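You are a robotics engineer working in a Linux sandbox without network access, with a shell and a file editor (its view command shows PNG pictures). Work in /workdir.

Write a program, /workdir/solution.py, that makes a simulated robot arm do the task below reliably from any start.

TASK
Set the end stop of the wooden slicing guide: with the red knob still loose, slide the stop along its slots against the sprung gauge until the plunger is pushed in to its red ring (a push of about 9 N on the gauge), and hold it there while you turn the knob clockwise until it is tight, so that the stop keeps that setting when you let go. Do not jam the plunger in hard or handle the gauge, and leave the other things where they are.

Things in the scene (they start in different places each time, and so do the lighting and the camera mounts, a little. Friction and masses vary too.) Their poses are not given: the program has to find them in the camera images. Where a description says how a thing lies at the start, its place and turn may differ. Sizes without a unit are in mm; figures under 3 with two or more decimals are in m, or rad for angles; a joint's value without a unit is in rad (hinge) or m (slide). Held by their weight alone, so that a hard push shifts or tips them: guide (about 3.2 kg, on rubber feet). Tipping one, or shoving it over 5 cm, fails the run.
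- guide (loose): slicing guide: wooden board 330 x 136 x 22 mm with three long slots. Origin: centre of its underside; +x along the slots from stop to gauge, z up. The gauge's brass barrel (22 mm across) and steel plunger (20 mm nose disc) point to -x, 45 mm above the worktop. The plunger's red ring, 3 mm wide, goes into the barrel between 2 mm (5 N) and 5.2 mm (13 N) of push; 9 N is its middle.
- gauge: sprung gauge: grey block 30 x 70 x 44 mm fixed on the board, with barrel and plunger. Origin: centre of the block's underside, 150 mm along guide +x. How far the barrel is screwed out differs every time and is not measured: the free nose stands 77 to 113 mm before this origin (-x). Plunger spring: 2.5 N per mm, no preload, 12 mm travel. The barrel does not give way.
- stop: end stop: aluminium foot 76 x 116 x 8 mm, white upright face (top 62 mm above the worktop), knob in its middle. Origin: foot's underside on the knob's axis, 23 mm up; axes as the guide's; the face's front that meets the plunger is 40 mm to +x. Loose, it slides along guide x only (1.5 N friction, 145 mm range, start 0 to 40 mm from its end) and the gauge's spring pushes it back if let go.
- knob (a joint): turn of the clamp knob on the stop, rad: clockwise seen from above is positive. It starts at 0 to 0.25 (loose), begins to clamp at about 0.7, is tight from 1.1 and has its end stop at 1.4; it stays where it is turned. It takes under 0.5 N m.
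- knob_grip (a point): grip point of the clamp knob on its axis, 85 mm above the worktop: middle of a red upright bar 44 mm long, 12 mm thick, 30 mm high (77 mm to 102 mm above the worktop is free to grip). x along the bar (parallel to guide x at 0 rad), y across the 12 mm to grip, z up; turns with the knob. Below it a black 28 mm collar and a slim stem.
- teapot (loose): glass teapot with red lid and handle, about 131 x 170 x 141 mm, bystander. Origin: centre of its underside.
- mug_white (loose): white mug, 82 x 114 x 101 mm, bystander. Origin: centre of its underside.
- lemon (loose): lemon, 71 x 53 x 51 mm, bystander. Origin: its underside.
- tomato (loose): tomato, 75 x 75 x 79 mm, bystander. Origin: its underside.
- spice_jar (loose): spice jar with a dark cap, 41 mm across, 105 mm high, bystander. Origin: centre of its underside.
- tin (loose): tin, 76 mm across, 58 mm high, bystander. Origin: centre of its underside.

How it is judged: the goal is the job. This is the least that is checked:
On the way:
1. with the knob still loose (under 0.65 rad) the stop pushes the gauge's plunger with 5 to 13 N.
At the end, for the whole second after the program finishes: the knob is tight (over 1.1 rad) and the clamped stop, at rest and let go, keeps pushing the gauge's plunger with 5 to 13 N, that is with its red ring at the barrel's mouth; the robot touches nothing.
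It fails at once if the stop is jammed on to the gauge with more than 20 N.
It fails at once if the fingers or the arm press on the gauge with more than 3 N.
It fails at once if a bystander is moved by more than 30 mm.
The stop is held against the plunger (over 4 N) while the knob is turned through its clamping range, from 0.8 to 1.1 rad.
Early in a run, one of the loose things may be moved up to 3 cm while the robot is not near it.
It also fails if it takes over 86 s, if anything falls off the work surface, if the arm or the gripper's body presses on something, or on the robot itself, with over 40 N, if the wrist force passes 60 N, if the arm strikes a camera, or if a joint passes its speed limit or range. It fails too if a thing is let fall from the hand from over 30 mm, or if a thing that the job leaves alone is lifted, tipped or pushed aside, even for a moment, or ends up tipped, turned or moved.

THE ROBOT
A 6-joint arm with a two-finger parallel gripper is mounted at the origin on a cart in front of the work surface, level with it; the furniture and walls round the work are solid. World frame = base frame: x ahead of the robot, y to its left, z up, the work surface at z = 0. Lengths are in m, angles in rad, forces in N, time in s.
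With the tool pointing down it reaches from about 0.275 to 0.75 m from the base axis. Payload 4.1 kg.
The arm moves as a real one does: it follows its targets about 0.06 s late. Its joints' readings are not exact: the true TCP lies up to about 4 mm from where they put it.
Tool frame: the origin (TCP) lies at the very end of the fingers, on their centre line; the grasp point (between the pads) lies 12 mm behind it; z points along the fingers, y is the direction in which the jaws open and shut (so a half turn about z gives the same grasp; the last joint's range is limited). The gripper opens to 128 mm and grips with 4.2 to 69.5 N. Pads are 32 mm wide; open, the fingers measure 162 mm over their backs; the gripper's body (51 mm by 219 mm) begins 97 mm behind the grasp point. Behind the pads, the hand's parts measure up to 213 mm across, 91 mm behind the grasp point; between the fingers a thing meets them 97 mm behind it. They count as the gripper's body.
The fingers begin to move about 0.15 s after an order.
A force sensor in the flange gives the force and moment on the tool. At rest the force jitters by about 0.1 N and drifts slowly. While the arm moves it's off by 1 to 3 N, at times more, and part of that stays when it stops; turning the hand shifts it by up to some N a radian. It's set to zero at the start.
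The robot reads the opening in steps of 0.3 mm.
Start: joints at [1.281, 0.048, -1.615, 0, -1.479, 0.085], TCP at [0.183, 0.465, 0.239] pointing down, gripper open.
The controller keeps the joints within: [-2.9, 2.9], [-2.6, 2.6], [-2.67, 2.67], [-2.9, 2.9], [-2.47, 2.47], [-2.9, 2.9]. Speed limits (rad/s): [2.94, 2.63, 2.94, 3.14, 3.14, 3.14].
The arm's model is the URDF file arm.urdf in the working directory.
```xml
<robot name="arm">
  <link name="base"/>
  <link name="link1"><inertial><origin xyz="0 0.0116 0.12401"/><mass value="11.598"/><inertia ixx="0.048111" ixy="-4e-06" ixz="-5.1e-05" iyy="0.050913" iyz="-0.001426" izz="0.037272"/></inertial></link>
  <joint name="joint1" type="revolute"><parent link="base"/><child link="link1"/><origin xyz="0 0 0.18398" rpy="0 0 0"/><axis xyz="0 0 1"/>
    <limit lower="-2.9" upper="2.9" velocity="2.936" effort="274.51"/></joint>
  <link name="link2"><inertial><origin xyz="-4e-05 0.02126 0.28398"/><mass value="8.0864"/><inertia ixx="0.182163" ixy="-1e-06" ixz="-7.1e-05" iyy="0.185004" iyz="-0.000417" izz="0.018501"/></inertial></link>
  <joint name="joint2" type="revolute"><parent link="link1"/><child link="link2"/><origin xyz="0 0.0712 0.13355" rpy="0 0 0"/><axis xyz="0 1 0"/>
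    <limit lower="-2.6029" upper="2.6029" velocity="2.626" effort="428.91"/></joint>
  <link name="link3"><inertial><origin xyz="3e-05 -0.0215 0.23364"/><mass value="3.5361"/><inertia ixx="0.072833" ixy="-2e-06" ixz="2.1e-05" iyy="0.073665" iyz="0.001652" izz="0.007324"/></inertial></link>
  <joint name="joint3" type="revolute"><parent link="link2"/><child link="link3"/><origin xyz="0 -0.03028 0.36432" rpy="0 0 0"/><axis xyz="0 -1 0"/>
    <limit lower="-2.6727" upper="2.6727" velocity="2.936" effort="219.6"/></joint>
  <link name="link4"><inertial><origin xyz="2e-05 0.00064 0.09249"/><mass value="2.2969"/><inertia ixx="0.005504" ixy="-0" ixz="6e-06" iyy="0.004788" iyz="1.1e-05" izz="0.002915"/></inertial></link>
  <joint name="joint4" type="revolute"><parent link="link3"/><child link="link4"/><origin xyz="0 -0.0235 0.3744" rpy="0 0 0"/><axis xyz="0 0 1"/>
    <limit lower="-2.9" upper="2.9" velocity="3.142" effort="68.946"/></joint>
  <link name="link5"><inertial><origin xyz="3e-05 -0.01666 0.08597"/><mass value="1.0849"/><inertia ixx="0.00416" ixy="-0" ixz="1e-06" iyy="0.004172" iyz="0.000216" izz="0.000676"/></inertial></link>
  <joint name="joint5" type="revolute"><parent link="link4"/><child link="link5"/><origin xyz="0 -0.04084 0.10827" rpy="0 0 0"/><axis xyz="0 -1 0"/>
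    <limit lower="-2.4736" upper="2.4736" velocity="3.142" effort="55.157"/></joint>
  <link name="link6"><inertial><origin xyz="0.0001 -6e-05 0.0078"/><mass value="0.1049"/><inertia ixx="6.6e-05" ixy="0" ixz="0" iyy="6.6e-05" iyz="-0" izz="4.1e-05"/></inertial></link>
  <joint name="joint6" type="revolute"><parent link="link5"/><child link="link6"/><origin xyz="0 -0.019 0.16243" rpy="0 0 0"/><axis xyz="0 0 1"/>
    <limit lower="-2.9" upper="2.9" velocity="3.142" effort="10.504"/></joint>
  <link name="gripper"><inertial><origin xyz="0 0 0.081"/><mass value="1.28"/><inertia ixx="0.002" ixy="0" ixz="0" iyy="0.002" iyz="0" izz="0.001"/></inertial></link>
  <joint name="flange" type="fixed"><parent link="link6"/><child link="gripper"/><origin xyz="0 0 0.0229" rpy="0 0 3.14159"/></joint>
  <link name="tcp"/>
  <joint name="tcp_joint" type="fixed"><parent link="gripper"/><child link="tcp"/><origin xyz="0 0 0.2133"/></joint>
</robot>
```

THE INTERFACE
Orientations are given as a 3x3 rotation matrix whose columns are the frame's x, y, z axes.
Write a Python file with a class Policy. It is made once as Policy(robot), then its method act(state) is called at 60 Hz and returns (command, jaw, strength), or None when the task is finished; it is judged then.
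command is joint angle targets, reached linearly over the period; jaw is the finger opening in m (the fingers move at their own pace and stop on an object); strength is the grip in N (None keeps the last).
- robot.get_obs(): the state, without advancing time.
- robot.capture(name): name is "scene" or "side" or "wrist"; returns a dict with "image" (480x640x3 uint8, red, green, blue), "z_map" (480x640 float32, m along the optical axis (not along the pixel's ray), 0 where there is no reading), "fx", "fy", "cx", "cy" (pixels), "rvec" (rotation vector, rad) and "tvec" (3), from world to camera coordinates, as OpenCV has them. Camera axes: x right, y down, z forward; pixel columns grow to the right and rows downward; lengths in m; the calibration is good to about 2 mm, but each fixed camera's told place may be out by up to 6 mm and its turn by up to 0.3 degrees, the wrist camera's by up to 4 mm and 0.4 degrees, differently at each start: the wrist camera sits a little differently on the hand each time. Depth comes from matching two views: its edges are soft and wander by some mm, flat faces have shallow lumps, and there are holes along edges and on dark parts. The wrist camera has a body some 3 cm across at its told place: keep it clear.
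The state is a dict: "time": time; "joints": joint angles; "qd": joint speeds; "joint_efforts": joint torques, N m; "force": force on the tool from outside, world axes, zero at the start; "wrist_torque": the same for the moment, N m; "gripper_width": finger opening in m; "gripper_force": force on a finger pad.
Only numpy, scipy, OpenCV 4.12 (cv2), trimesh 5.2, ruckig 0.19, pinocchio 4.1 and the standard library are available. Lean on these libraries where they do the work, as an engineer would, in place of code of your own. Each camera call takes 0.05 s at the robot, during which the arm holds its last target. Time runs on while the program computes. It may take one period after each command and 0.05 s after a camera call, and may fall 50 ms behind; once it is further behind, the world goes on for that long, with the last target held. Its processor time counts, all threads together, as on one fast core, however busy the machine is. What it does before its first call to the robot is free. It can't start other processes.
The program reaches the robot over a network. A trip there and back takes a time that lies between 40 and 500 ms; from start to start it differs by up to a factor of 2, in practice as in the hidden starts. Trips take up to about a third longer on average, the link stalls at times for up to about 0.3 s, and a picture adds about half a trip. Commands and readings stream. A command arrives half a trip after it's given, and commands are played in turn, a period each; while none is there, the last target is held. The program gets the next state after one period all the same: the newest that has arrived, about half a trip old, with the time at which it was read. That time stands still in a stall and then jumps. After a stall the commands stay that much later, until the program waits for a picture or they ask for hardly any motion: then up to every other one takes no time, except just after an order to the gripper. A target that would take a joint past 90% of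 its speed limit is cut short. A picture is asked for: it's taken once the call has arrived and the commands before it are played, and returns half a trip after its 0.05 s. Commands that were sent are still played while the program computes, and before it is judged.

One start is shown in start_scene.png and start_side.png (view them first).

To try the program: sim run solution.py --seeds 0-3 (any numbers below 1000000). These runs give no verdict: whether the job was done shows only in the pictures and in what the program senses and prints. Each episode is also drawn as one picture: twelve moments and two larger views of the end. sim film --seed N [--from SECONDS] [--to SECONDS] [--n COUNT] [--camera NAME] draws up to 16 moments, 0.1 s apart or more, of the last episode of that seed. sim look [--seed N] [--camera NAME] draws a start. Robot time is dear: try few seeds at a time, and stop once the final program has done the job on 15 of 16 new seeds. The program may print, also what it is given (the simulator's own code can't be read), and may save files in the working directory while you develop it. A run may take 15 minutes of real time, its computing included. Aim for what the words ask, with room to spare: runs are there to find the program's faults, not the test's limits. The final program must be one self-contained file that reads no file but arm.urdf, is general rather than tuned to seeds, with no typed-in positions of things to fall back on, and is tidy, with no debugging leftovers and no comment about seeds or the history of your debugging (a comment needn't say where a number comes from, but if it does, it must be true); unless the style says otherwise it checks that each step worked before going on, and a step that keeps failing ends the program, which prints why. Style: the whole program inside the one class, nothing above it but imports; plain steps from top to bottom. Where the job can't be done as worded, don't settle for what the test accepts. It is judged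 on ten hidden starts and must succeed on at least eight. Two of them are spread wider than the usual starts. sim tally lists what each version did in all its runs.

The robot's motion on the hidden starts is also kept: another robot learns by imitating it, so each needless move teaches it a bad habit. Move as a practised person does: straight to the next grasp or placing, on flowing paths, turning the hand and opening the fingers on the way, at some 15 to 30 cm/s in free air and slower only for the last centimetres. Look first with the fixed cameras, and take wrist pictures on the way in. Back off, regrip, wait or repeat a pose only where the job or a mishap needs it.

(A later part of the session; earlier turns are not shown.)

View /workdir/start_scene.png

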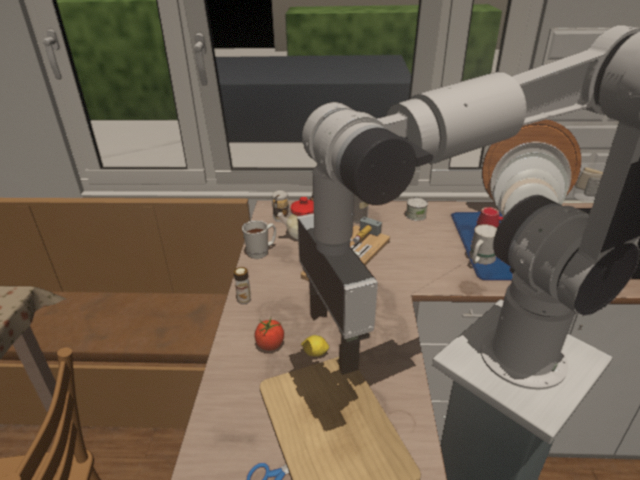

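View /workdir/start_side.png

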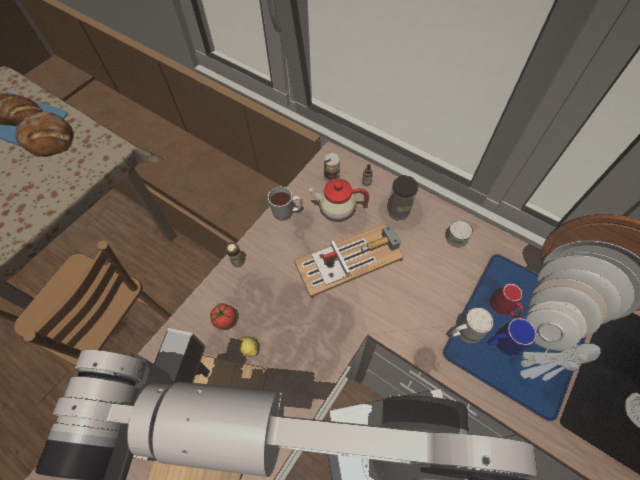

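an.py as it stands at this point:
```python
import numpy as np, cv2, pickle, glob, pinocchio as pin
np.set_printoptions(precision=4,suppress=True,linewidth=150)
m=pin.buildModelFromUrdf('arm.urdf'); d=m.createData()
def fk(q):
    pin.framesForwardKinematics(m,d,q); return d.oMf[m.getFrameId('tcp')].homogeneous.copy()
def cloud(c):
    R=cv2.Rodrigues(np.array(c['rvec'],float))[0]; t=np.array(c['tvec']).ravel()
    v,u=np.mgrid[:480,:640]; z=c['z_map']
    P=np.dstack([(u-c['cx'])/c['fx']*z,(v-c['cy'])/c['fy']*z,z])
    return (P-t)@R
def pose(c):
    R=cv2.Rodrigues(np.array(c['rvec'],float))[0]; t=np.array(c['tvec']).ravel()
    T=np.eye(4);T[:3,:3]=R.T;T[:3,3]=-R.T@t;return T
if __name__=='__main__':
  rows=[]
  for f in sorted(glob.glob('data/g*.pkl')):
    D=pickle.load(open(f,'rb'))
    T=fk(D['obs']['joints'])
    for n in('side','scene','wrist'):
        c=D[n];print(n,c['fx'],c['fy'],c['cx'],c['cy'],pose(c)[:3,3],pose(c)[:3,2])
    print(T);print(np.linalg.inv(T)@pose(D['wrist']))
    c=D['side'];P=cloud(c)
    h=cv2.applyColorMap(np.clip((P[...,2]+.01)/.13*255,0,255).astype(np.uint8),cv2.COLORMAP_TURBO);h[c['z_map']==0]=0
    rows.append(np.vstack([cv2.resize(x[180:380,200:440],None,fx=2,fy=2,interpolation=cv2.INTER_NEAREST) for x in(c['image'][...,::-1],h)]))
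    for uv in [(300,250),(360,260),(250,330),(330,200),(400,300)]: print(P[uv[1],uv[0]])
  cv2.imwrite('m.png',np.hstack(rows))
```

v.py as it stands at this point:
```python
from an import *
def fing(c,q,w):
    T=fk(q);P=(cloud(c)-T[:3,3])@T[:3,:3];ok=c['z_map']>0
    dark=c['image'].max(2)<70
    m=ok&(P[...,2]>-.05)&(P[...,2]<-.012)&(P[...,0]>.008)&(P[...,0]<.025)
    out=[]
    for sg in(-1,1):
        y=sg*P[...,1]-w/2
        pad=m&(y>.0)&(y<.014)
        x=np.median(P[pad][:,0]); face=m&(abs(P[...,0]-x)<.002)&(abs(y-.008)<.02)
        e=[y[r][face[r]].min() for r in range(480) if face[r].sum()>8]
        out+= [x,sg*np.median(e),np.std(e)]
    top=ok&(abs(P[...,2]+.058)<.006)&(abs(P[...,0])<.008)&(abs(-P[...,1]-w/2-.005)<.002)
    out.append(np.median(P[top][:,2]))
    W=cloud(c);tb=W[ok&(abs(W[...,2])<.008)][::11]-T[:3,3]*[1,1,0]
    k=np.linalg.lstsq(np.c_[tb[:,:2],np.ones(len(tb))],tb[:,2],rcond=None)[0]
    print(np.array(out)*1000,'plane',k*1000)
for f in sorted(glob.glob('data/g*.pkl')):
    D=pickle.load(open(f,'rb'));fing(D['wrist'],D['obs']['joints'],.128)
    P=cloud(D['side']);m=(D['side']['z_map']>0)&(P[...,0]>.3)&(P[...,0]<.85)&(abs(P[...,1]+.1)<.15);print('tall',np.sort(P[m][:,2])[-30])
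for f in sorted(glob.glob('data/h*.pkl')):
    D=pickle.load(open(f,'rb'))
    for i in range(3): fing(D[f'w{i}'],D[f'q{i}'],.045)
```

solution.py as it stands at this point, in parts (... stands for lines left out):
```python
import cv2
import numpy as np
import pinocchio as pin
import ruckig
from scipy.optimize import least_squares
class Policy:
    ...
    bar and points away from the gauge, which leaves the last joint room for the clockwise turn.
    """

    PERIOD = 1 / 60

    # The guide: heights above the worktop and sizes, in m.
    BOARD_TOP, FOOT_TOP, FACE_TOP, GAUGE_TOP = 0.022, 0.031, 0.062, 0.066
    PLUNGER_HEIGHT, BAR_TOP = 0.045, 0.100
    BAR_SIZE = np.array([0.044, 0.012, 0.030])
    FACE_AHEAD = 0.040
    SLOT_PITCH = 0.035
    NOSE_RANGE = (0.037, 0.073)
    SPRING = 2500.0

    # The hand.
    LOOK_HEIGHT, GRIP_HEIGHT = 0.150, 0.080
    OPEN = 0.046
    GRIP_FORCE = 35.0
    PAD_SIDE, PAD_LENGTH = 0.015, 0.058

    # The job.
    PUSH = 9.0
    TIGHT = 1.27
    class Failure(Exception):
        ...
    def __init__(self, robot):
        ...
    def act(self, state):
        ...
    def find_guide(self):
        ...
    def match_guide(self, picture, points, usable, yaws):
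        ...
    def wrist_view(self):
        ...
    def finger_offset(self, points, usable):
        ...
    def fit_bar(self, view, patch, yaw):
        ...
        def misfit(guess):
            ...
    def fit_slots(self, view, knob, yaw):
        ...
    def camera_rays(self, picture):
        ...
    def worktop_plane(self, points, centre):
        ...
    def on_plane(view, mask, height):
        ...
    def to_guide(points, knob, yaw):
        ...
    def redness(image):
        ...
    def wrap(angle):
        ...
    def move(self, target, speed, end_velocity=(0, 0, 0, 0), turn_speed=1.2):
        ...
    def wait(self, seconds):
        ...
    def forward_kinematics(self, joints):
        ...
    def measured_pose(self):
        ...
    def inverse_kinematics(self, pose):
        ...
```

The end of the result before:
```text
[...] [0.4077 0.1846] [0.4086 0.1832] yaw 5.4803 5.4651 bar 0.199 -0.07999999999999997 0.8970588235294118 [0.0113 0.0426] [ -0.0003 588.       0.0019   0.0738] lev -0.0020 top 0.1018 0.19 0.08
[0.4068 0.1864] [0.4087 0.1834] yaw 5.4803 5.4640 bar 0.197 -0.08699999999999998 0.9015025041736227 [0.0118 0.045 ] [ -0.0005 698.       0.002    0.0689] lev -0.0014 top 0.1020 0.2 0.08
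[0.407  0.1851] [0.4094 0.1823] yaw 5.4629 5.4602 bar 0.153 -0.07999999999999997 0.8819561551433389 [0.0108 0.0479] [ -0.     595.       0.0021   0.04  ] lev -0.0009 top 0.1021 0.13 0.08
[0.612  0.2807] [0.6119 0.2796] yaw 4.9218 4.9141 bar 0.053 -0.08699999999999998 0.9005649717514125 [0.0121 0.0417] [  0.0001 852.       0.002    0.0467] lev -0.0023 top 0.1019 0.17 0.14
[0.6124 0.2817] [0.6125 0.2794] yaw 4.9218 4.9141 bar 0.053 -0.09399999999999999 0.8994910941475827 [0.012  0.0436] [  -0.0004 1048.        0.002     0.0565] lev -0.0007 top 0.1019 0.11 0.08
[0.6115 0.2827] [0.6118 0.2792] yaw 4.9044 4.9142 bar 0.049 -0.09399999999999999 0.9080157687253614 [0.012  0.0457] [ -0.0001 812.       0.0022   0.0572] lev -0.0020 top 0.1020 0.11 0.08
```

```bash
cd /workdir; sed -i 's/BAR_TOP = 0.045, 0.100/BAR_TOP = 0.045, 0.102/; s/0.150, 0.080/0.150, 0.081/' solution.py
cp solution.py probe.py; cat >> probe.py <<'E'

    def look(s,yaw,name):
        v=s.wrist_view();s.D[name]=({k:v[k] for k in ('image','z_map','fx','fy','cx','cy','rvec','tvec')},s.state)
        k,yaw,al,patch=s.match_guide(v,v['points'],v['usable'],yaw+np.radians(np.arange(-20,21,1)))
        k,by=s.fit_bar(v,patch,yaw);yaw=s.fit_slots(v,k,yaw)
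        print(name,k,yaw,yaw-by,v['level'],s.dbg2)
        return k,yaw,by,v['level']
    def job(s):
        import pickle,time
        s.D={'log':[]};s.ph=0
        try:
          for _ in s.job2():
            s.D['log'].append((s.state,s.pose.copy(),s.ph));yield
        finally: pickle.dump(s.D,open(f'data/p{time.time_ns()}.pkl','wb'))
    def job2(s):
        k,yaw,gap=s.find_guide();print(k,yaw,gap)
        yield from s.move([*k,.15,yaw-np.pi],.28);yield from s.wait(.1)
        k,yaw,by,lev=s.look(yaw,'a')
        for i,dy in enumerate((-np.pi,-np.pi/2,0)):
            yield from s.move([*k,.15,yaw-np.pi+dy],.28,turn_speed=2);yield from s.wait(.1)
            r=s.look(yaw,f'b{i}')
        k,yaw,by,lev=r
        u=np.array([np.cos(yaw),np.sin(yaw),0,0]);s.ph=1
        yield from s.move([*k,s.GRIP_HEIGHT,by-np.pi],.15)
        s.jaw=0;s.ph=2;yield from s.wait(.9);s.ph=3
        x0=s.pose.copy()
        yield from s.move(x0+u*(gap-.014),.15,u*.008);s.ph=4
        F=[]
        for i in range(300):
            s.pose=s.pose+u*.008/60;F.append(-s.state['force']@u[:3]);yield
            if i>40 and F[-1]-np.median(F[25:40])>5.5:break
        s.velocity*=0;s.ph=5
        yield from s.wait(.6);s.ph=6
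        print('travel',(s.pose-x0)@u)
        s.D['u']=u;s.D['x0']=x0
        yield from s.move([*s.pose[:3],yaw-np.pi-s.TIGHT],.1,turn_speed=.8);s.ph=7
        yield from s.wait(.5)
        s.D['held']=s.robot.capture('wrist');s.jaw=s.OPEN;s.ph=8
        yield from s.wait(.7);s.ph=9
        yield from s.move([*s.pose[:2],.15,s.pose[3]],.2);yield from s.wait(.1)
        v=s.wrist_view();s.D['end']=({k:v[k] for k in ('image','z_map','fx','fy','cx','cy','rvec','tvec')},s.state)
E
sim run probe.py --seeds 2-3
cat > plot.py <<'E'
from an import *
import sys
def plot(series,t,ph,W=1500,H=260,lim=None,name=''):
    im=np.full((H,W,3),255,np.uint8);lo,hi=lim or (min(map(np.min,series)),max(map(np.max,series)))
    X=((t-t[0])/(t[-1]-t[0])*(W-50)+45).astype(int)
    for g in np.linspace(lo,hi,11):
        y=int(H-10-(g-lo)/(hi-lo)*(H-20));cv2.line(im,(45,y),(W,y),(220,220,220));cv2.putText(im,'%.2f'%g,(0,y+3),0,.35,(0,0,0))
    for i in np.nonzero(np.diff(ph))[0]: cv2.line(im,(X[i+1],0),(X[i+1],H),(150,150,150));cv2.putText(im,'%s %.1f'%(ph[i+1],t[i+1]),(X[i+1],12),0,.35,(0,0,0))
    for s,c in zip(series,[(0,0,255),(0,160,0),(255,0,0),(0,0,0)]):
        cv2.polylines(im,[np.c_[X,(H-10-(s-lo)/(hi-lo)*(H-20))].astype(np.int32)],False,c)
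    cv2.putText(im,name,(60,H-15),0,.5,(0,0,0));return im
if __name__=='__main__':
  ims=[]
  for f in sorted(glob.glob('data/p*.pkl'))[-int(sys.argv[1]):]:
    D=pickle.load(open(f,'rb'));L=[l for l in D['log'] if l[2]>0];u=D['u'][:3];B=np.c_[u,np.cross([0,0,1],u),[0,0,1]]
    t=np.arange(len(L))/60;ph=np.array([l[2] for l in L])
    F=np.array([l[0]['force'] for l in L])@B;M=np.array([l[0]['wrist_torque'] for l in L])@B
    X=np.array([fk(l[0]['joints'])[:3,3] for l in L])@B;C=np.array([l[1][:3] for l in L])@B
    ims+=[plot(list(F.T),t,ph,lim=(-15,10),name='F'),plot([*M.T/[[3],[3],[1]],np.array([l[0]['gripper_width'] for l in L])*20],t,ph,lim=(-1,1),H=180,name='M,w'),plot(list((C-X).T*1000),t,ph,lim=(-2,3),H=180,name='cmd-meas')]
  cv2.imwrite('m.png',np.vstack(ims))
E
python plot.py 2
```

View /workdir/m.png

```text
seed 2: ran (20.84 s, 0.68 s of it while the program computed)
  peaks (forces smoothed over 0.04 s; joint_speed as a share of its limit): {'wrist_N': 13.29, 'joint_speed': 0.64}
  printed:
    [0.60045629 0.27518053] 4.974188368183839 0.12791157208184972
    a [0.61151122 0.28090487] 4.915939694744457 0.05354556497047369 -0.0005022600901585044 (np.float64(-0.00017422523763219132), np.int64(962), np.float64(0.002223055448279358), np.float64(0.05438396321278811))
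    b0 [0.61289296 0.27973271] 4.918199712990585 0.07311519239415532 -0.0026562110125988663 (np.float64(0.0005215820305527159), np.int64(2528), np.float64(0.0023074389090045637), np.float64(0.02720244744352982))
    b1 [0.61210589 0.27999727] 4.918829384482238 0.052997438560209 -0.0022528735975180475 (np.float64(-0.00022819309637622502), np.int64(1893), np.float64(0.002110640149937079), np.float64(0.04081415404285741))
    b2 [0.61159383 0.27985035] 4.9160641891603545 0.05890615684223022 -0.0023853437715000295 (np.float64(-1.8169564101280767e-05), np.int64(890), np.float64(0.0021771036297714838), np.float64(0.05598164987285087))
    travel 0.12404551073922725
seed 3: ran (20.24 s, 0.61 s of it while the program computed)
  peaks (forces smoothed over 0.04 s; joint_speed as a share of its limit): {'wrist_N': 22.29, 'joint_speed': 0.63}
  printed:
    [0.51972206 0.17010594] 4.293509959906051 0.09467069115770038
    a [0.53635344 0.16723615] 4.29956636350563 0.21187001596113397 -0.0005365224080989568 (np.float64(-0.0009057727591461973), np.int64(1050), np.float64(0.002090394360236772), np.float64(0.06867679778109577))
    b0 [0.53719787 0.16490838] 4.315200249379921 0.23887800354091837 -0.001419598938461745 (np.float64(0.0011865866990970093), np.int64(696), np.float64(0.002195005425309681), np.float64(0.07563585746430551))
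    b1 [0.53741145 0.16735843] 4.303123968775169 0.20388244244385767 -0.0016057285567960434 (np.float64(-0.00013467663640443539), np.int64(2594), np.float64(0.002385562495701934), np.float64(0.0686471298562899))
    b2 [0.5368313  0.16645061] 4.304430283918833 0.22081090583481267 -0.0014064934985238554 (np.float64(-0.0010163357790020516), np.int64(1268), np.float64(0.0020885280238915815), np.float64(0.06800374039358517))
    travel 0.09470756206490522
seed 2 drawn, picture: /workdir/pics/film_8_2.png
seed 3 drawn, picture: /workdir/pics/film_8_3.png
2 run
```

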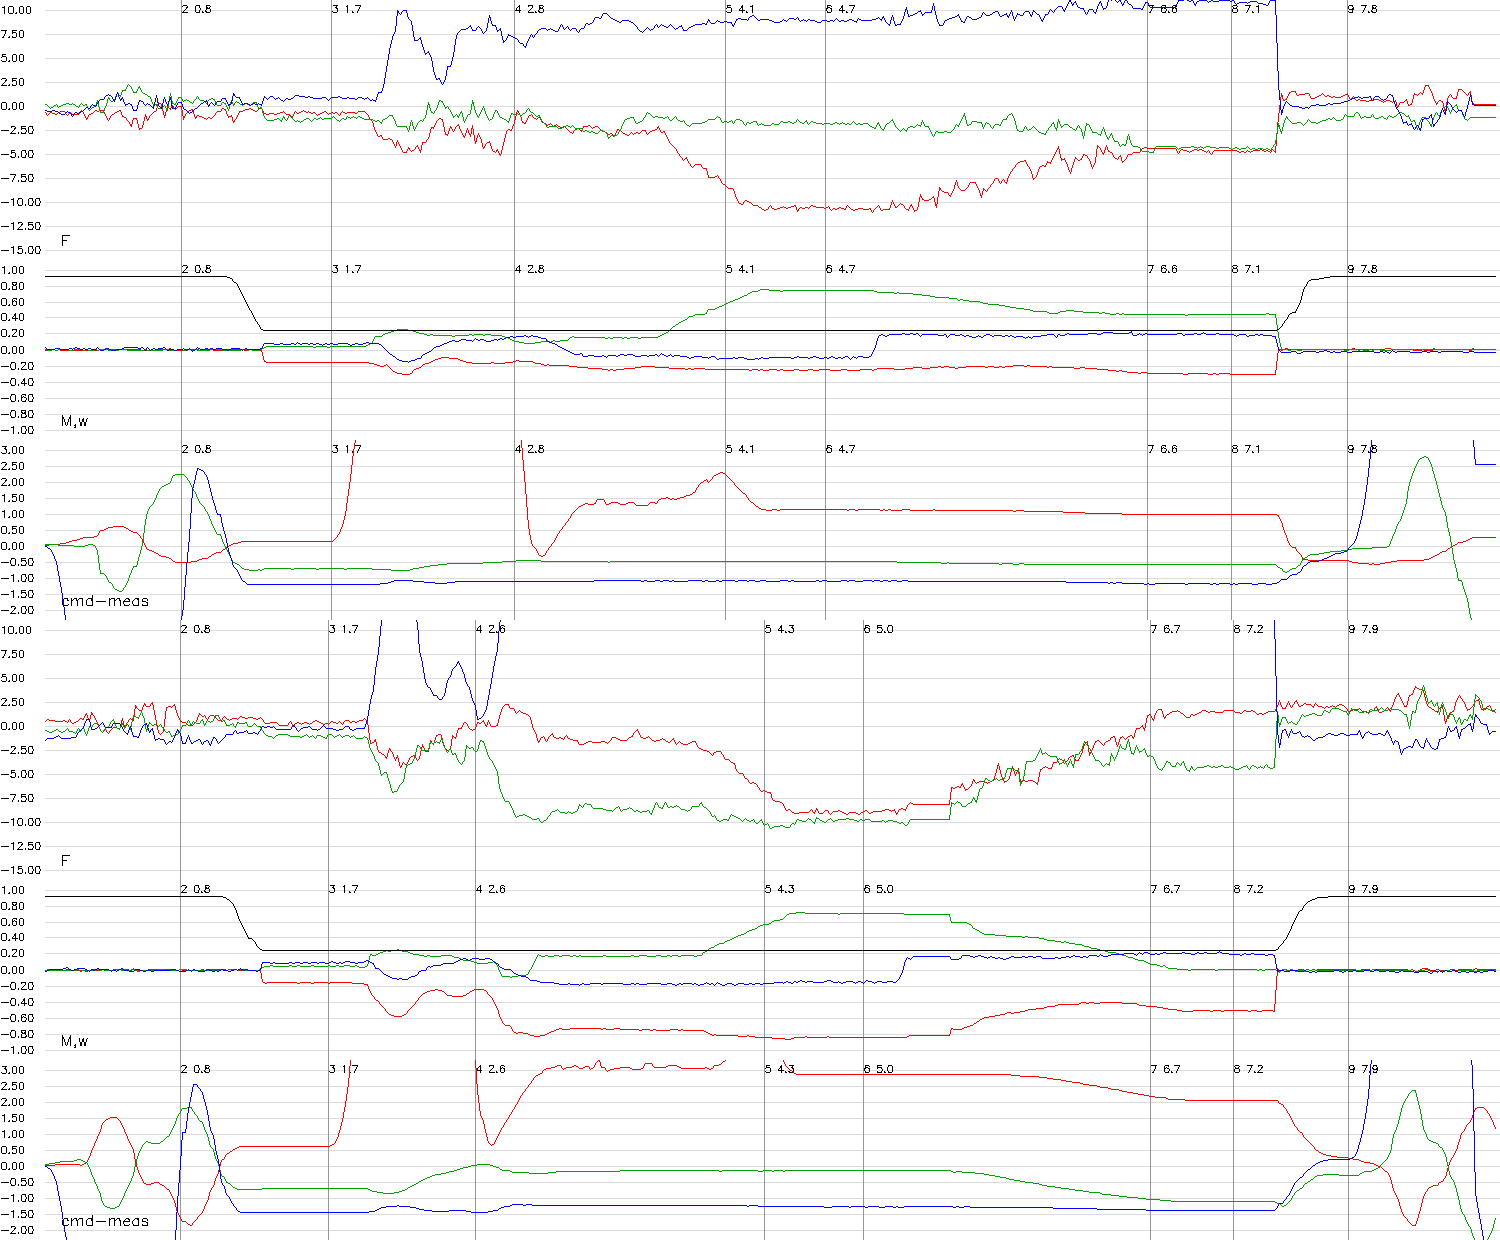

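```bash
cd /workdir; cat > v.py <<'E'
from an import *
rows=[]
for f in sorted(glob.glob('data/p*.pkl'))[-2:]:
    D=pickle.load(open(f,'rb'))
    rows.append(np.hstack([cv2.resize(c['image'][150:390,130:450,::-1],None,fx=3,fy=3,interpolation=cv2.INTER_CUBIC) for c in (D['held'],D['end'][0])]))
    u=D['u'][:3];B=np.c_[u,np.cross([0,0,1],u),[0,0,1]];gy=np.arctan2(u[1],u[0])
    for s,c,ph in [l for l in D['log'] if l[2] in(2,4,5,6,7,8)][::8]:
        T=fk(s['joints']);M=s['wrist_torque']@B
        print(ph,'%.2f ang %.2f'%(s['time'],(gy-np.pi-np.arctan2(T[1,0],T[0,0])+np.pi)%(2*np.pi)-np.pi),'x',((T[:3,3]-D['x0'][:3])@B*1000).round(2),'c',((c-D['x0'])[:3]@B*1000).round(1)[0],'F',(s['force']@B).round(1),'Fm',np.round([-M[1]/.225,M[0]/.225],1),'Mz %.2f w %.1f g %.1f'%(M[2],s['gripper_width']*1000,s['gripper_force']))
cv2.imwrite('m.png',np.vstack(rows))
E
python v.py
```

View /workdir/m.png

```text
2 10.96 ang 0.05 x [ 0.52 -2.24  2.55] c 0.0 F [-0.1  0.9  0.3] Fm [-0. -0.] Mz 0.01 w 45.9 g 0.0
2 11.10 ang 0.06 x [ 0.4  -1.23 -2.34] c 0.0 F [-1.2  0.6  0.4] Fm [0.  0.2] Mz 0.01 w 45.9 g 0.0
2 11.22 ang 0.06 x [ 0.08  0.   -0.32] c 0.0 F [-0.4  0.3  0.8] Fm [0.  0.1] Mz 0.01 w 45.9 g 0.0
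2 11.37 ang 0.06 x [-0.14  0.75  1.19] c 0.0 F [-0.3  0.2  0.3] Fm [ 0. -0.] Mz 0.00 w 28.2 g 0.0
2 11.51 ang 0.06 x [-0.15  0.71  1.19] c 0.0 F [-0.8 -1.5  1. ] Fm [-0.5 -2.1] Mz 0.08 w 12.0 g 34.9
2 11.64 ang 0.06 x [-0.15  0.72  1.2 ] c 0.0 F [-1.2 -1.3  0.7] Fm [-0.6 -2.1] Mz 0.08 w 12.0 g 34.9
2 11.75 ang 0.06 x [-0.15  0.71  1.19] c 0.0 F [-0.7 -1.3  0.8] Fm [-0.5 -2.1] Mz 0.07 w 12.0 g 34.9
4 13.00 ang 0.06 x [110.2    0.46   1.12] c 114.3 F [-1.  -1.   6.5] Fm [-1.2 -1.8] Mz 0.17 w 12.0 g 34.9
4 13.12 ang 0.06 x [115.71   0.48   1.11] c 115.4 F [-1.8 -1.7  8. ] Fm [-1.5 -2.5] Mz 0.15 w 12.0 g 34.9
4 13.27 ang 0.06 x [115.79   0.48   1.11] c 116.4 F [-2.2 -2.2  7.9] Fm [-1.5 -2.6] Mz 0.01 w 12.0 g 34.9
4 13.40 ang 0.06 x [116.18   0.48   1.1 ] c 117.5 F [-2.1 -2.5  8.6] Fm [-2. -3.] Mz -0.08 w 12.0 g 34.9
4 13.54 ang 0.06 x [117.28   0.5    1.09] c 118.6 F [-3.  -3.4  9.5] Fm [-2.  -3.4] Mz -0.07 w 12.0 g 34.9
4 13.67 ang 0.06 x [118.3    0.49   1.09] c 119.6 F [-2.8 -1.2  8.7] Fm [-2.1 -3.1] Mz -0.06 w 12.0 g 34.9
4 13.80 ang 0.06 x [119.36   0.47   1.09] c 120.7 F [-2.6 -1.2  8.1] Fm [-2.1 -2.8] Mz -0.07 w 12.0 g 34.9
4 13.93 ang 0.06 x [120.33   0.48   1.1 ] c 121.8 F [-4.4 -1.1  8. ] Fm [-4.1 -3. ] Mz -0.07 w 12.0 g 34.9
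4 14.06 ang 0.06 x [121.01   0.49   1.09] c 122.8 F [-6.1 -1.8  8.5] Fm [-5.8 -3.2] Mz -0.09 w 12.0 g 34.9
4 14.18 ang 0.06 x [121.62   0.49   1.1 ] c 123.9 F [-7.6 -1.4  8.7] Fm [-7.2 -3.2] Mz -0.11 w 12.0 g 34.9
5 14.33 ang 0.06 x [122.36   0.49   1.09] c 124.0 F [-10.3  -1.6   9. ] Fm [-8.9 -3.3] Mz -0.09 w 12.0 g 34.9
5 14.47 ang 0.06 x [122.92   0.49   1.09] c 124.0 F [-10.9  -2.    9.1] Fm [-10.1  -3.4] Mz -0.10 w 12.0 g 34.9
5 14.59 ang 0.06 x [122.91   0.49   1.09] c 124.0 F [-10.7  -1.7   8.8] Fm [-9.9 -3.3] Mz -0.09 w 12.0 g 34.9
5 14.73 ang 0.06 x [122.91   0.49   1.1 ] c 124.0 F [-10.7  -2.    9. ] Fm [-9.9 -3.3] Mz -0.10 w 12.0 g 34.9
6 14.86 ang 0.06 x [122.92   0.49   1.1 ] c 124.0 F [-10.9  -2.    9. ] Fm [-9.9 -3.4] Mz -0.08 w 12.0 g 34.9
6 15.00 ang 0.06 x [122.92   0.49   1.09] c 124.0 F [-10.9  -1.6   9. ] Fm [-9.9 -3.4] Mz -0.09 w 12.0 g 34.9
6 15.12 ang 0.06 x [122.92   0.49   1.09] c 124.0 F [-10.7  -2.4   9. ] Fm [-9.8 -3.3] Mz 0.05 w 12.0 g 34.9
6 15.26 ang 0.10 x [122.92   0.51   1.1 ] c 124.0 F [-10.5  -2.4   8.4] Fm [-9.5 -3.2] Mz 0.20 w 12.0 g 34.9
6 15.39 ang 0.18 x [122.92   0.51   1.09] c 124.0 F [-9.3 -2.2 10. ] Fm [-9.2 -2.8] Mz 0.17 w 12.0 g 34.9
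6 15.53 ang 0.29 x [122.93   0.53   1.1 ] c 124.0 F [-8.9 -2.8  8.4] Fm [-8.8 -2.9] Mz 0.18 w 12.0 g 34.9
6 15.68 ang 0.41 x [122.93   0.55   1.1 ] c 124.0 F [-8.8 -0.8  8.7] Fm [-8.3 -2.8] Mz 0.17 w 12.0 g 34.9
6 15.80 ang 0.51 x [122.94   0.56   1.1 ] c 124.0 F [-8.9 -1.7  9.4] Fm [-7.8 -2.9] Mz 0.19 w 12.0 g 34.9
6 15.94 ang 0.62 x [122.95   0.56   1.1 ] c 124.0 F [-7.3 -1.   9.2] Fm [-7.2 -2.7] Mz 0.17 w 12.0 g 34.9
6 16.07 ang 0.73 x [122.96   0.57   1.11] c 124.0 F [-6.8 -2.3  9.3] Fm [-6.5 -2.7] Mz 0.15 w 12.0 g 34.9
6 16.21 ang 0.83 x [122.97   0.58   1.12] c 124.0 F [-5.2 -1.8  9.7] Fm [-6.1 -2.9] Mz 0.19 w 12.0 g 34.9
6 16.34 ang 0.94 x [123.     0.58   1.14] c 124.0 F [-5.4 -2.6 10.9] Fm [-6.5 -3. ] Mz 0.20 w 12.0 g 34.9
6 16.47 ang 1.04 x [123.02   0.59   1.15] c 124.0 F [-4.1 -2.9 10.3] Fm [-6.2 -3.2] Mz 0.20 w 12.0 g 34.9
6 16.60 ang 1.14 x [123.04   0.58   1.15] c 124.0 F [-5.1 -4.2 11.4] Fm [-5.9 -3.5] Mz 0.21 w 12.0 g 34.9
6 16.73 ang 1.23 x [123.06   0.59   1.18] c 124.0 F [-4.4 -4.7 10. ] Fm [-5.9 -3.8] Mz 0.19 w 12.0 g 34.9
7 16.79 ang 1.25 x [123.06   0.58   1.18] c 124.0 F [-4.5 -4.3 10.3] Fm [-6.  -3.9] Mz 0.20 w 12.0 g 34.9
7 16.99 ang 1.27 x [123.07   0.59   1.19] c 124.0 F [-4.6 -4.3 11.2] Fm [-5.8 -4. ] Mz 0.20 w 12.0 g 34.9
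7 17.13 ang 1.27 x [123.07   0.59   1.19] c 124.0 F [-4.6 -4.3 10.8] Fm [-6. -4.] Mz 0.19 w 12.0 g 34.9
8 17.24 ang 1.27 x [123.06   0.59   1.19] c 124.0 F [-4.7 -4.6 10.9] Fm [-5.9 -4.1] Mz 0.20 w 12.0 g 34.9
8 17.62 ang 1.27 x [123.07   0.59   1.19] c 124.0 F [-4.7 -4.4 10.9] Fm [-6.  -4.1] Mz 0.18 w 12.0 g 34.9
8 17.76 ang 1.27 x [123.07   0.59   1.19] c 124.0 F [-4.8 -3.9 11.1] Fm [-5.9 -4. ] Mz 0.17 w 12.0 g 34.9
8 17.87 ang 1.27 x [124.22   0.65   0.85] c 124.0 F [ 1.1 -1.7 -0.1] Fm [0. 0.] Mz -0.04 w 26.7 g 0.0
8 18.01 ang 1.27 x [124.5    0.24   0.46] c 124.0 F [ 1.1 -1.6  0. ] Fm [-0.  0.] Mz -0.02 w 44.7 g 0.0
8 18.14 ang 1.27 x [124.51   0.15   0.2 ] c 124.0 F [ 0.9 -1.4  0.4] Fm [-0.1  0.1] Mz -0.02 w 45.9 g 0.0
2 10.51 ang 0.21 x [ 1.62 -1.68 -0.07] c 0.0 F [ 0.5 -0.5 -0.8] Fm [-0.  0.] Mz -0.02 w 45.9 g 0.0
2 10.62 ang 0.22 x [ 1.47 -1.34 -2.31] c 0.0 F [ 1.   0.7 -1.9] Fm [0.1 0.1] Mz -0.02 w 45.9 g 0.0
2 10.77 ang 0.22 x [-0.24  0.37  0.64] c 0.0 F [ 1.   0.6 -1.2] Fm [0.  0.1] Mz -0.00 w 45.6 g 0.0
2 10.91 ang 0.22 x [-0.59  0.73  1.46] c 0.0 F [ 0.8  0.4 -0.5] Fm [0. 0.] Mz 0.01 w 23.1 g 0.0
2 11.02 ang 0.22 x [-0.6   0.7   1.45] c 0.0 F [ 0.3 -1.1 -0.1] Fm [-0.6 -2. ] Mz 0.09 w 12.0 g 35.0
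2 11.18 ang 0.22 x [-0.61  0.71  1.46] c 0.0 F [ 0.4 -1.1 -0.3] Fm [-0.7 -2.1] Mz 0.09 w 12.0 g 35.0
2 11.30 ang 0.22 x [-0.6   0.71  1.46] c 0.0 F [ 0.4 -1.  -0.4] Fm [-0.7 -2.2] Mz 0.10 w 12.0 g 35.0
4 12.32 ang 0.22 x [79.51 -0.05  1.46] c 81.1 F [ 0.2 -1.5  0.8] Fm [-1.1 -3.2] Mz 0.14 w 12.0 g 35.0
4 12.45 ang 0.22 x [80.98  0.13  1.29] c 82.2 F [ 2.  -7.2 13.6] Fm [ 1.1 -8.7] Mz 0.02 w 12.0 g 35.0
4 12.58 ang 0.22 x [80.91  0.2   1.22] c 83.2 F [ 1.3 -9.3 19.1] Fm [  1.  -10.6] Mz -0.09 w 12.0 g 35.0
4 12.72 ang 0.22 x [81.27  0.22  1.23] c 84.3 F [-1.6 -9.8 18.5] Fm [ -2.4 -10.7] Mz -0.16 w 12.0 g 35.1
4 12.85 ang 0.22 x [82.3   0.17  1.24] c 85.4 F [-1.3 -8.9 17.9] Fm [-2.3 -9.9] Mz -0.17 w 12.0 g 35.0
4 12.98 ang 0.22 x [83.41  0.17  1.24] c 86.4 F [-1.7 -8.1 17.2] Fm [-2.3 -9.8] Mz -0.16 w 12.0 g 35.0
4 13.12 ang 0.22 x [84.48  0.16  1.24] c 87.5 F [-1.2 -9.  17.5] Fm [-2.2 -9.8] Mz -0.17 w 12.0 g 35.0
4 13.26 ang 0.22 x [85.55  0.15  1.23] c 88.6 F [-0.7 -8.9 17.3] Fm [-2.2 -9.9] Mz -0.19 w 12.0 g 35.0
4 13.38 ang 0.22 x [86.56  0.15  1.24] c 89.6 F [-1.5 -7.9 17.6] Fm [ -2.3 -10. ] Mz -0.17 w 12.0 g 35.0
4 13.52 ang 0.22 x [87.64  0.14  1.24] c 90.7 F [-1.6 -8.5 17.9] Fm [ -2.3 -10.1] Mz -0.17 w 12.0 g 35.0
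4 13.65 ang 0.22 x [88.72  0.13  1.24] c 91.8 F [-2.4 -8.  17.6] Fm [ -2.4 -10.1] Mz -0.18 w 12.0 g 35.0
4 13.78 ang 0.22 x [89.57  0.15  1.24] c 92.8 F [-3.  -9.7 18.3] Fm [ -4.5 -10.9] Mz -0.19 w 12.0 g 35.1
4 13.92 ang 0.22 x [90.28  0.15  1.25] c 93.9 F [-5.4 -9.6 17.3] Fm [ -6.1 -11. ] Mz -0.18 w 12.0 g 35.1
5 14.04 ang 0.22 x [90.94  0.15  1.25] c 94.7 F [ -7.  -10.1  16.9] Fm [ -7.6 -11.3] Mz -0.17 w 12.0 g 35.1
5 14.18 ang 0.22 x [91.68  0.15  1.26] c 94.7 F [ -8.6 -10.6  16.5] Fm [ -9.4 -11.5] Mz -0.15 w 12.0 g 35.1
5 14.32 ang 0.22 x [91.84  0.14  1.28] c 94.7 F [-8.7 -9.8 15.2] Fm [ -9.4 -11.2] Mz -0.14 w 12.0 g 35.1
5 14.45 ang 0.22 x [91.85  0.14  1.28] c 94.7 F [ -8.9 -10.   14.9] Fm [ -9.4 -11.2] Mz -0.15 w 12.0 g 35.1
5 14.57 ang 0.22 x [91.84  0.14  1.28] c 94.7 F [-9.  -9.9 15.1] Fm [ -9.5 -11.3] Mz -0.17 w 12.0 g 35.1
6 14.71 ang 0.22 x [91.85  0.14  1.28] c 94.7 F [-8.9 -9.9 14.9] Fm [ -9.4 -11.2] Mz -0.15 w 12.0 g 35.1
6 14.85 ang 0.22 x [91.84  0.15  1.28] c 94.7 F [ -8.7 -10.1  15.3] Fm [ -9.4 -11.3] Mz -0.10 w 12.0 g 35.1
6 14.93 ang 0.23 x [91.84  0.15  1.28] c 94.7 F [-8.2 -9.8 15. ] Fm [ -9.2 -10.9] Mz 0.17 w 12.0 g 35.0
6 14.93 ang 0.23 x [91.84  0.15  1.28] c 94.7 F [-8.2 -9.8 15. ] Fm [ -9.2 -10.9] Mz 0.17 w 12.0 g 35.0
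6 15.25 ang 0.28 x [91.85  0.19  1.28] c 94.7 F [-6.7 -8.4 14.8] Fm [-7.9 -9.6] Mz 0.18 w 12.0 g 35.0
6 15.39 ang 0.38 x [91.84  0.28  1.29] c 94.7 F [-6.  -5.6 14.2] Fm [-5.9 -7.9] Mz 0.14 w 12.0 g 35.0
6 15.52 ang 0.48 x [91.86  0.41  1.29] c 94.7 F [-5.5 -4.4 14. ] Fm [-5.5 -7.1] Mz 0.16 w 12.0 g 35.0
6 15.64 ang 0.58 x [91.92  0.53  1.3 ] c 94.7 F [-5.6 -3.7 14.3] Fm [-5.4 -6.6] Mz 0.17 w 12.0 g 35.0
6 15.78 ang 0.69 x [91.99  0.65  1.31] c 94.7 F [-3.8 -3.2 13.4] Fm [-4.9 -6.1] Mz 0.15 w 12.0 g 35.0
6 15.91 ang 0.79 x [92.1   0.75  1.33] c 94.7 F [-3.6 -3.  13. ] Fm [-4.2 -5.7] Mz 0.17 w 12.0 g 35.0
6 16.03 ang 0.89 x [92.21  0.84  1.35] c 94.7 F [-1.5 -3.6 12.2] Fm [-3.5 -5.6] Mz 0.17 w 12.0 g 35.0
6 16.18 ang 1.01 x [92.34  0.94  1.36] c 94.7 F [-1.2 -1.9 13.4] Fm [-2.6 -5.4] Mz 0.20 w 12.0 g 35.0
6 16.32 ang 1.12 x [92.48  1.02  1.37] c 94.7 F [ 0.1 -2.5 14.5] Fm [-1.5 -5.8] Mz 0.20 w 12.0 g 35.0
7 16.43 ang 1.20 x [92.57  1.08  1.38] c 94.7 F [ 0.8 -4.2 15.6] Fm [-0.7 -6.3] Mz 0.22 w 12.0 g 35.0
7 16.58 ang 1.26 x [92.65  1.11  1.38] c 94.7 F [ 0.9 -4.5 15. ] Fm [-0.  -6.9] Mz 0.21 w 12.0 g 35.0
7 16.72 ang 1.27 x [92.66  1.11  1.39] c 94.7 F [ 1.5 -4.1 15.3] Fm [-0.  -6.8] Mz 0.21 w 12.0 g 35.0
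7 16.82 ang 1.27 x [92.66  1.11  1.39] c 94.7 F [ 1.6 -4.2 15.2] Fm [-0.1 -6.8] Mz 0.19 w 12.0 g 35.0
8 17.15 ang 1.27 x [92.66  1.1   1.38] c 94.7 F [ 1.7 -4.2 15.3] Fm [-0.1 -6.8] Mz 0.20 w 12.0 g 35.0
8 17.27 ang 1.27 x [92.66  1.11  1.39] c 94.7 F [ 1.5 -4.3 15.1] Fm [-0.  -6.9] Mz 0.18 w 12.0 g 35.0
8 17.43 ang 1.27 x [93.52  0.81  0.5 ] c 94.7 F [ 2.6  0.1 -0.7] Fm [ 0.2 -0.1] Mz -0.00 w 33.0 g 0.0
8 17.56 ang 1.27 x [94.26  0.3  -0.12] c 94.7 F [ 2.1  1.  -1.2] Fm [0.1 0. ] Mz -0.02 w 45.3 g 0.0
8 17.68 ang 1.27 x [94.44  0.29 -0.19] c 94.7 F [ 2.3  1.7 -0.7] Fm [0.1 0. ] Mz -0.02 w 45.9 g 0.0
```

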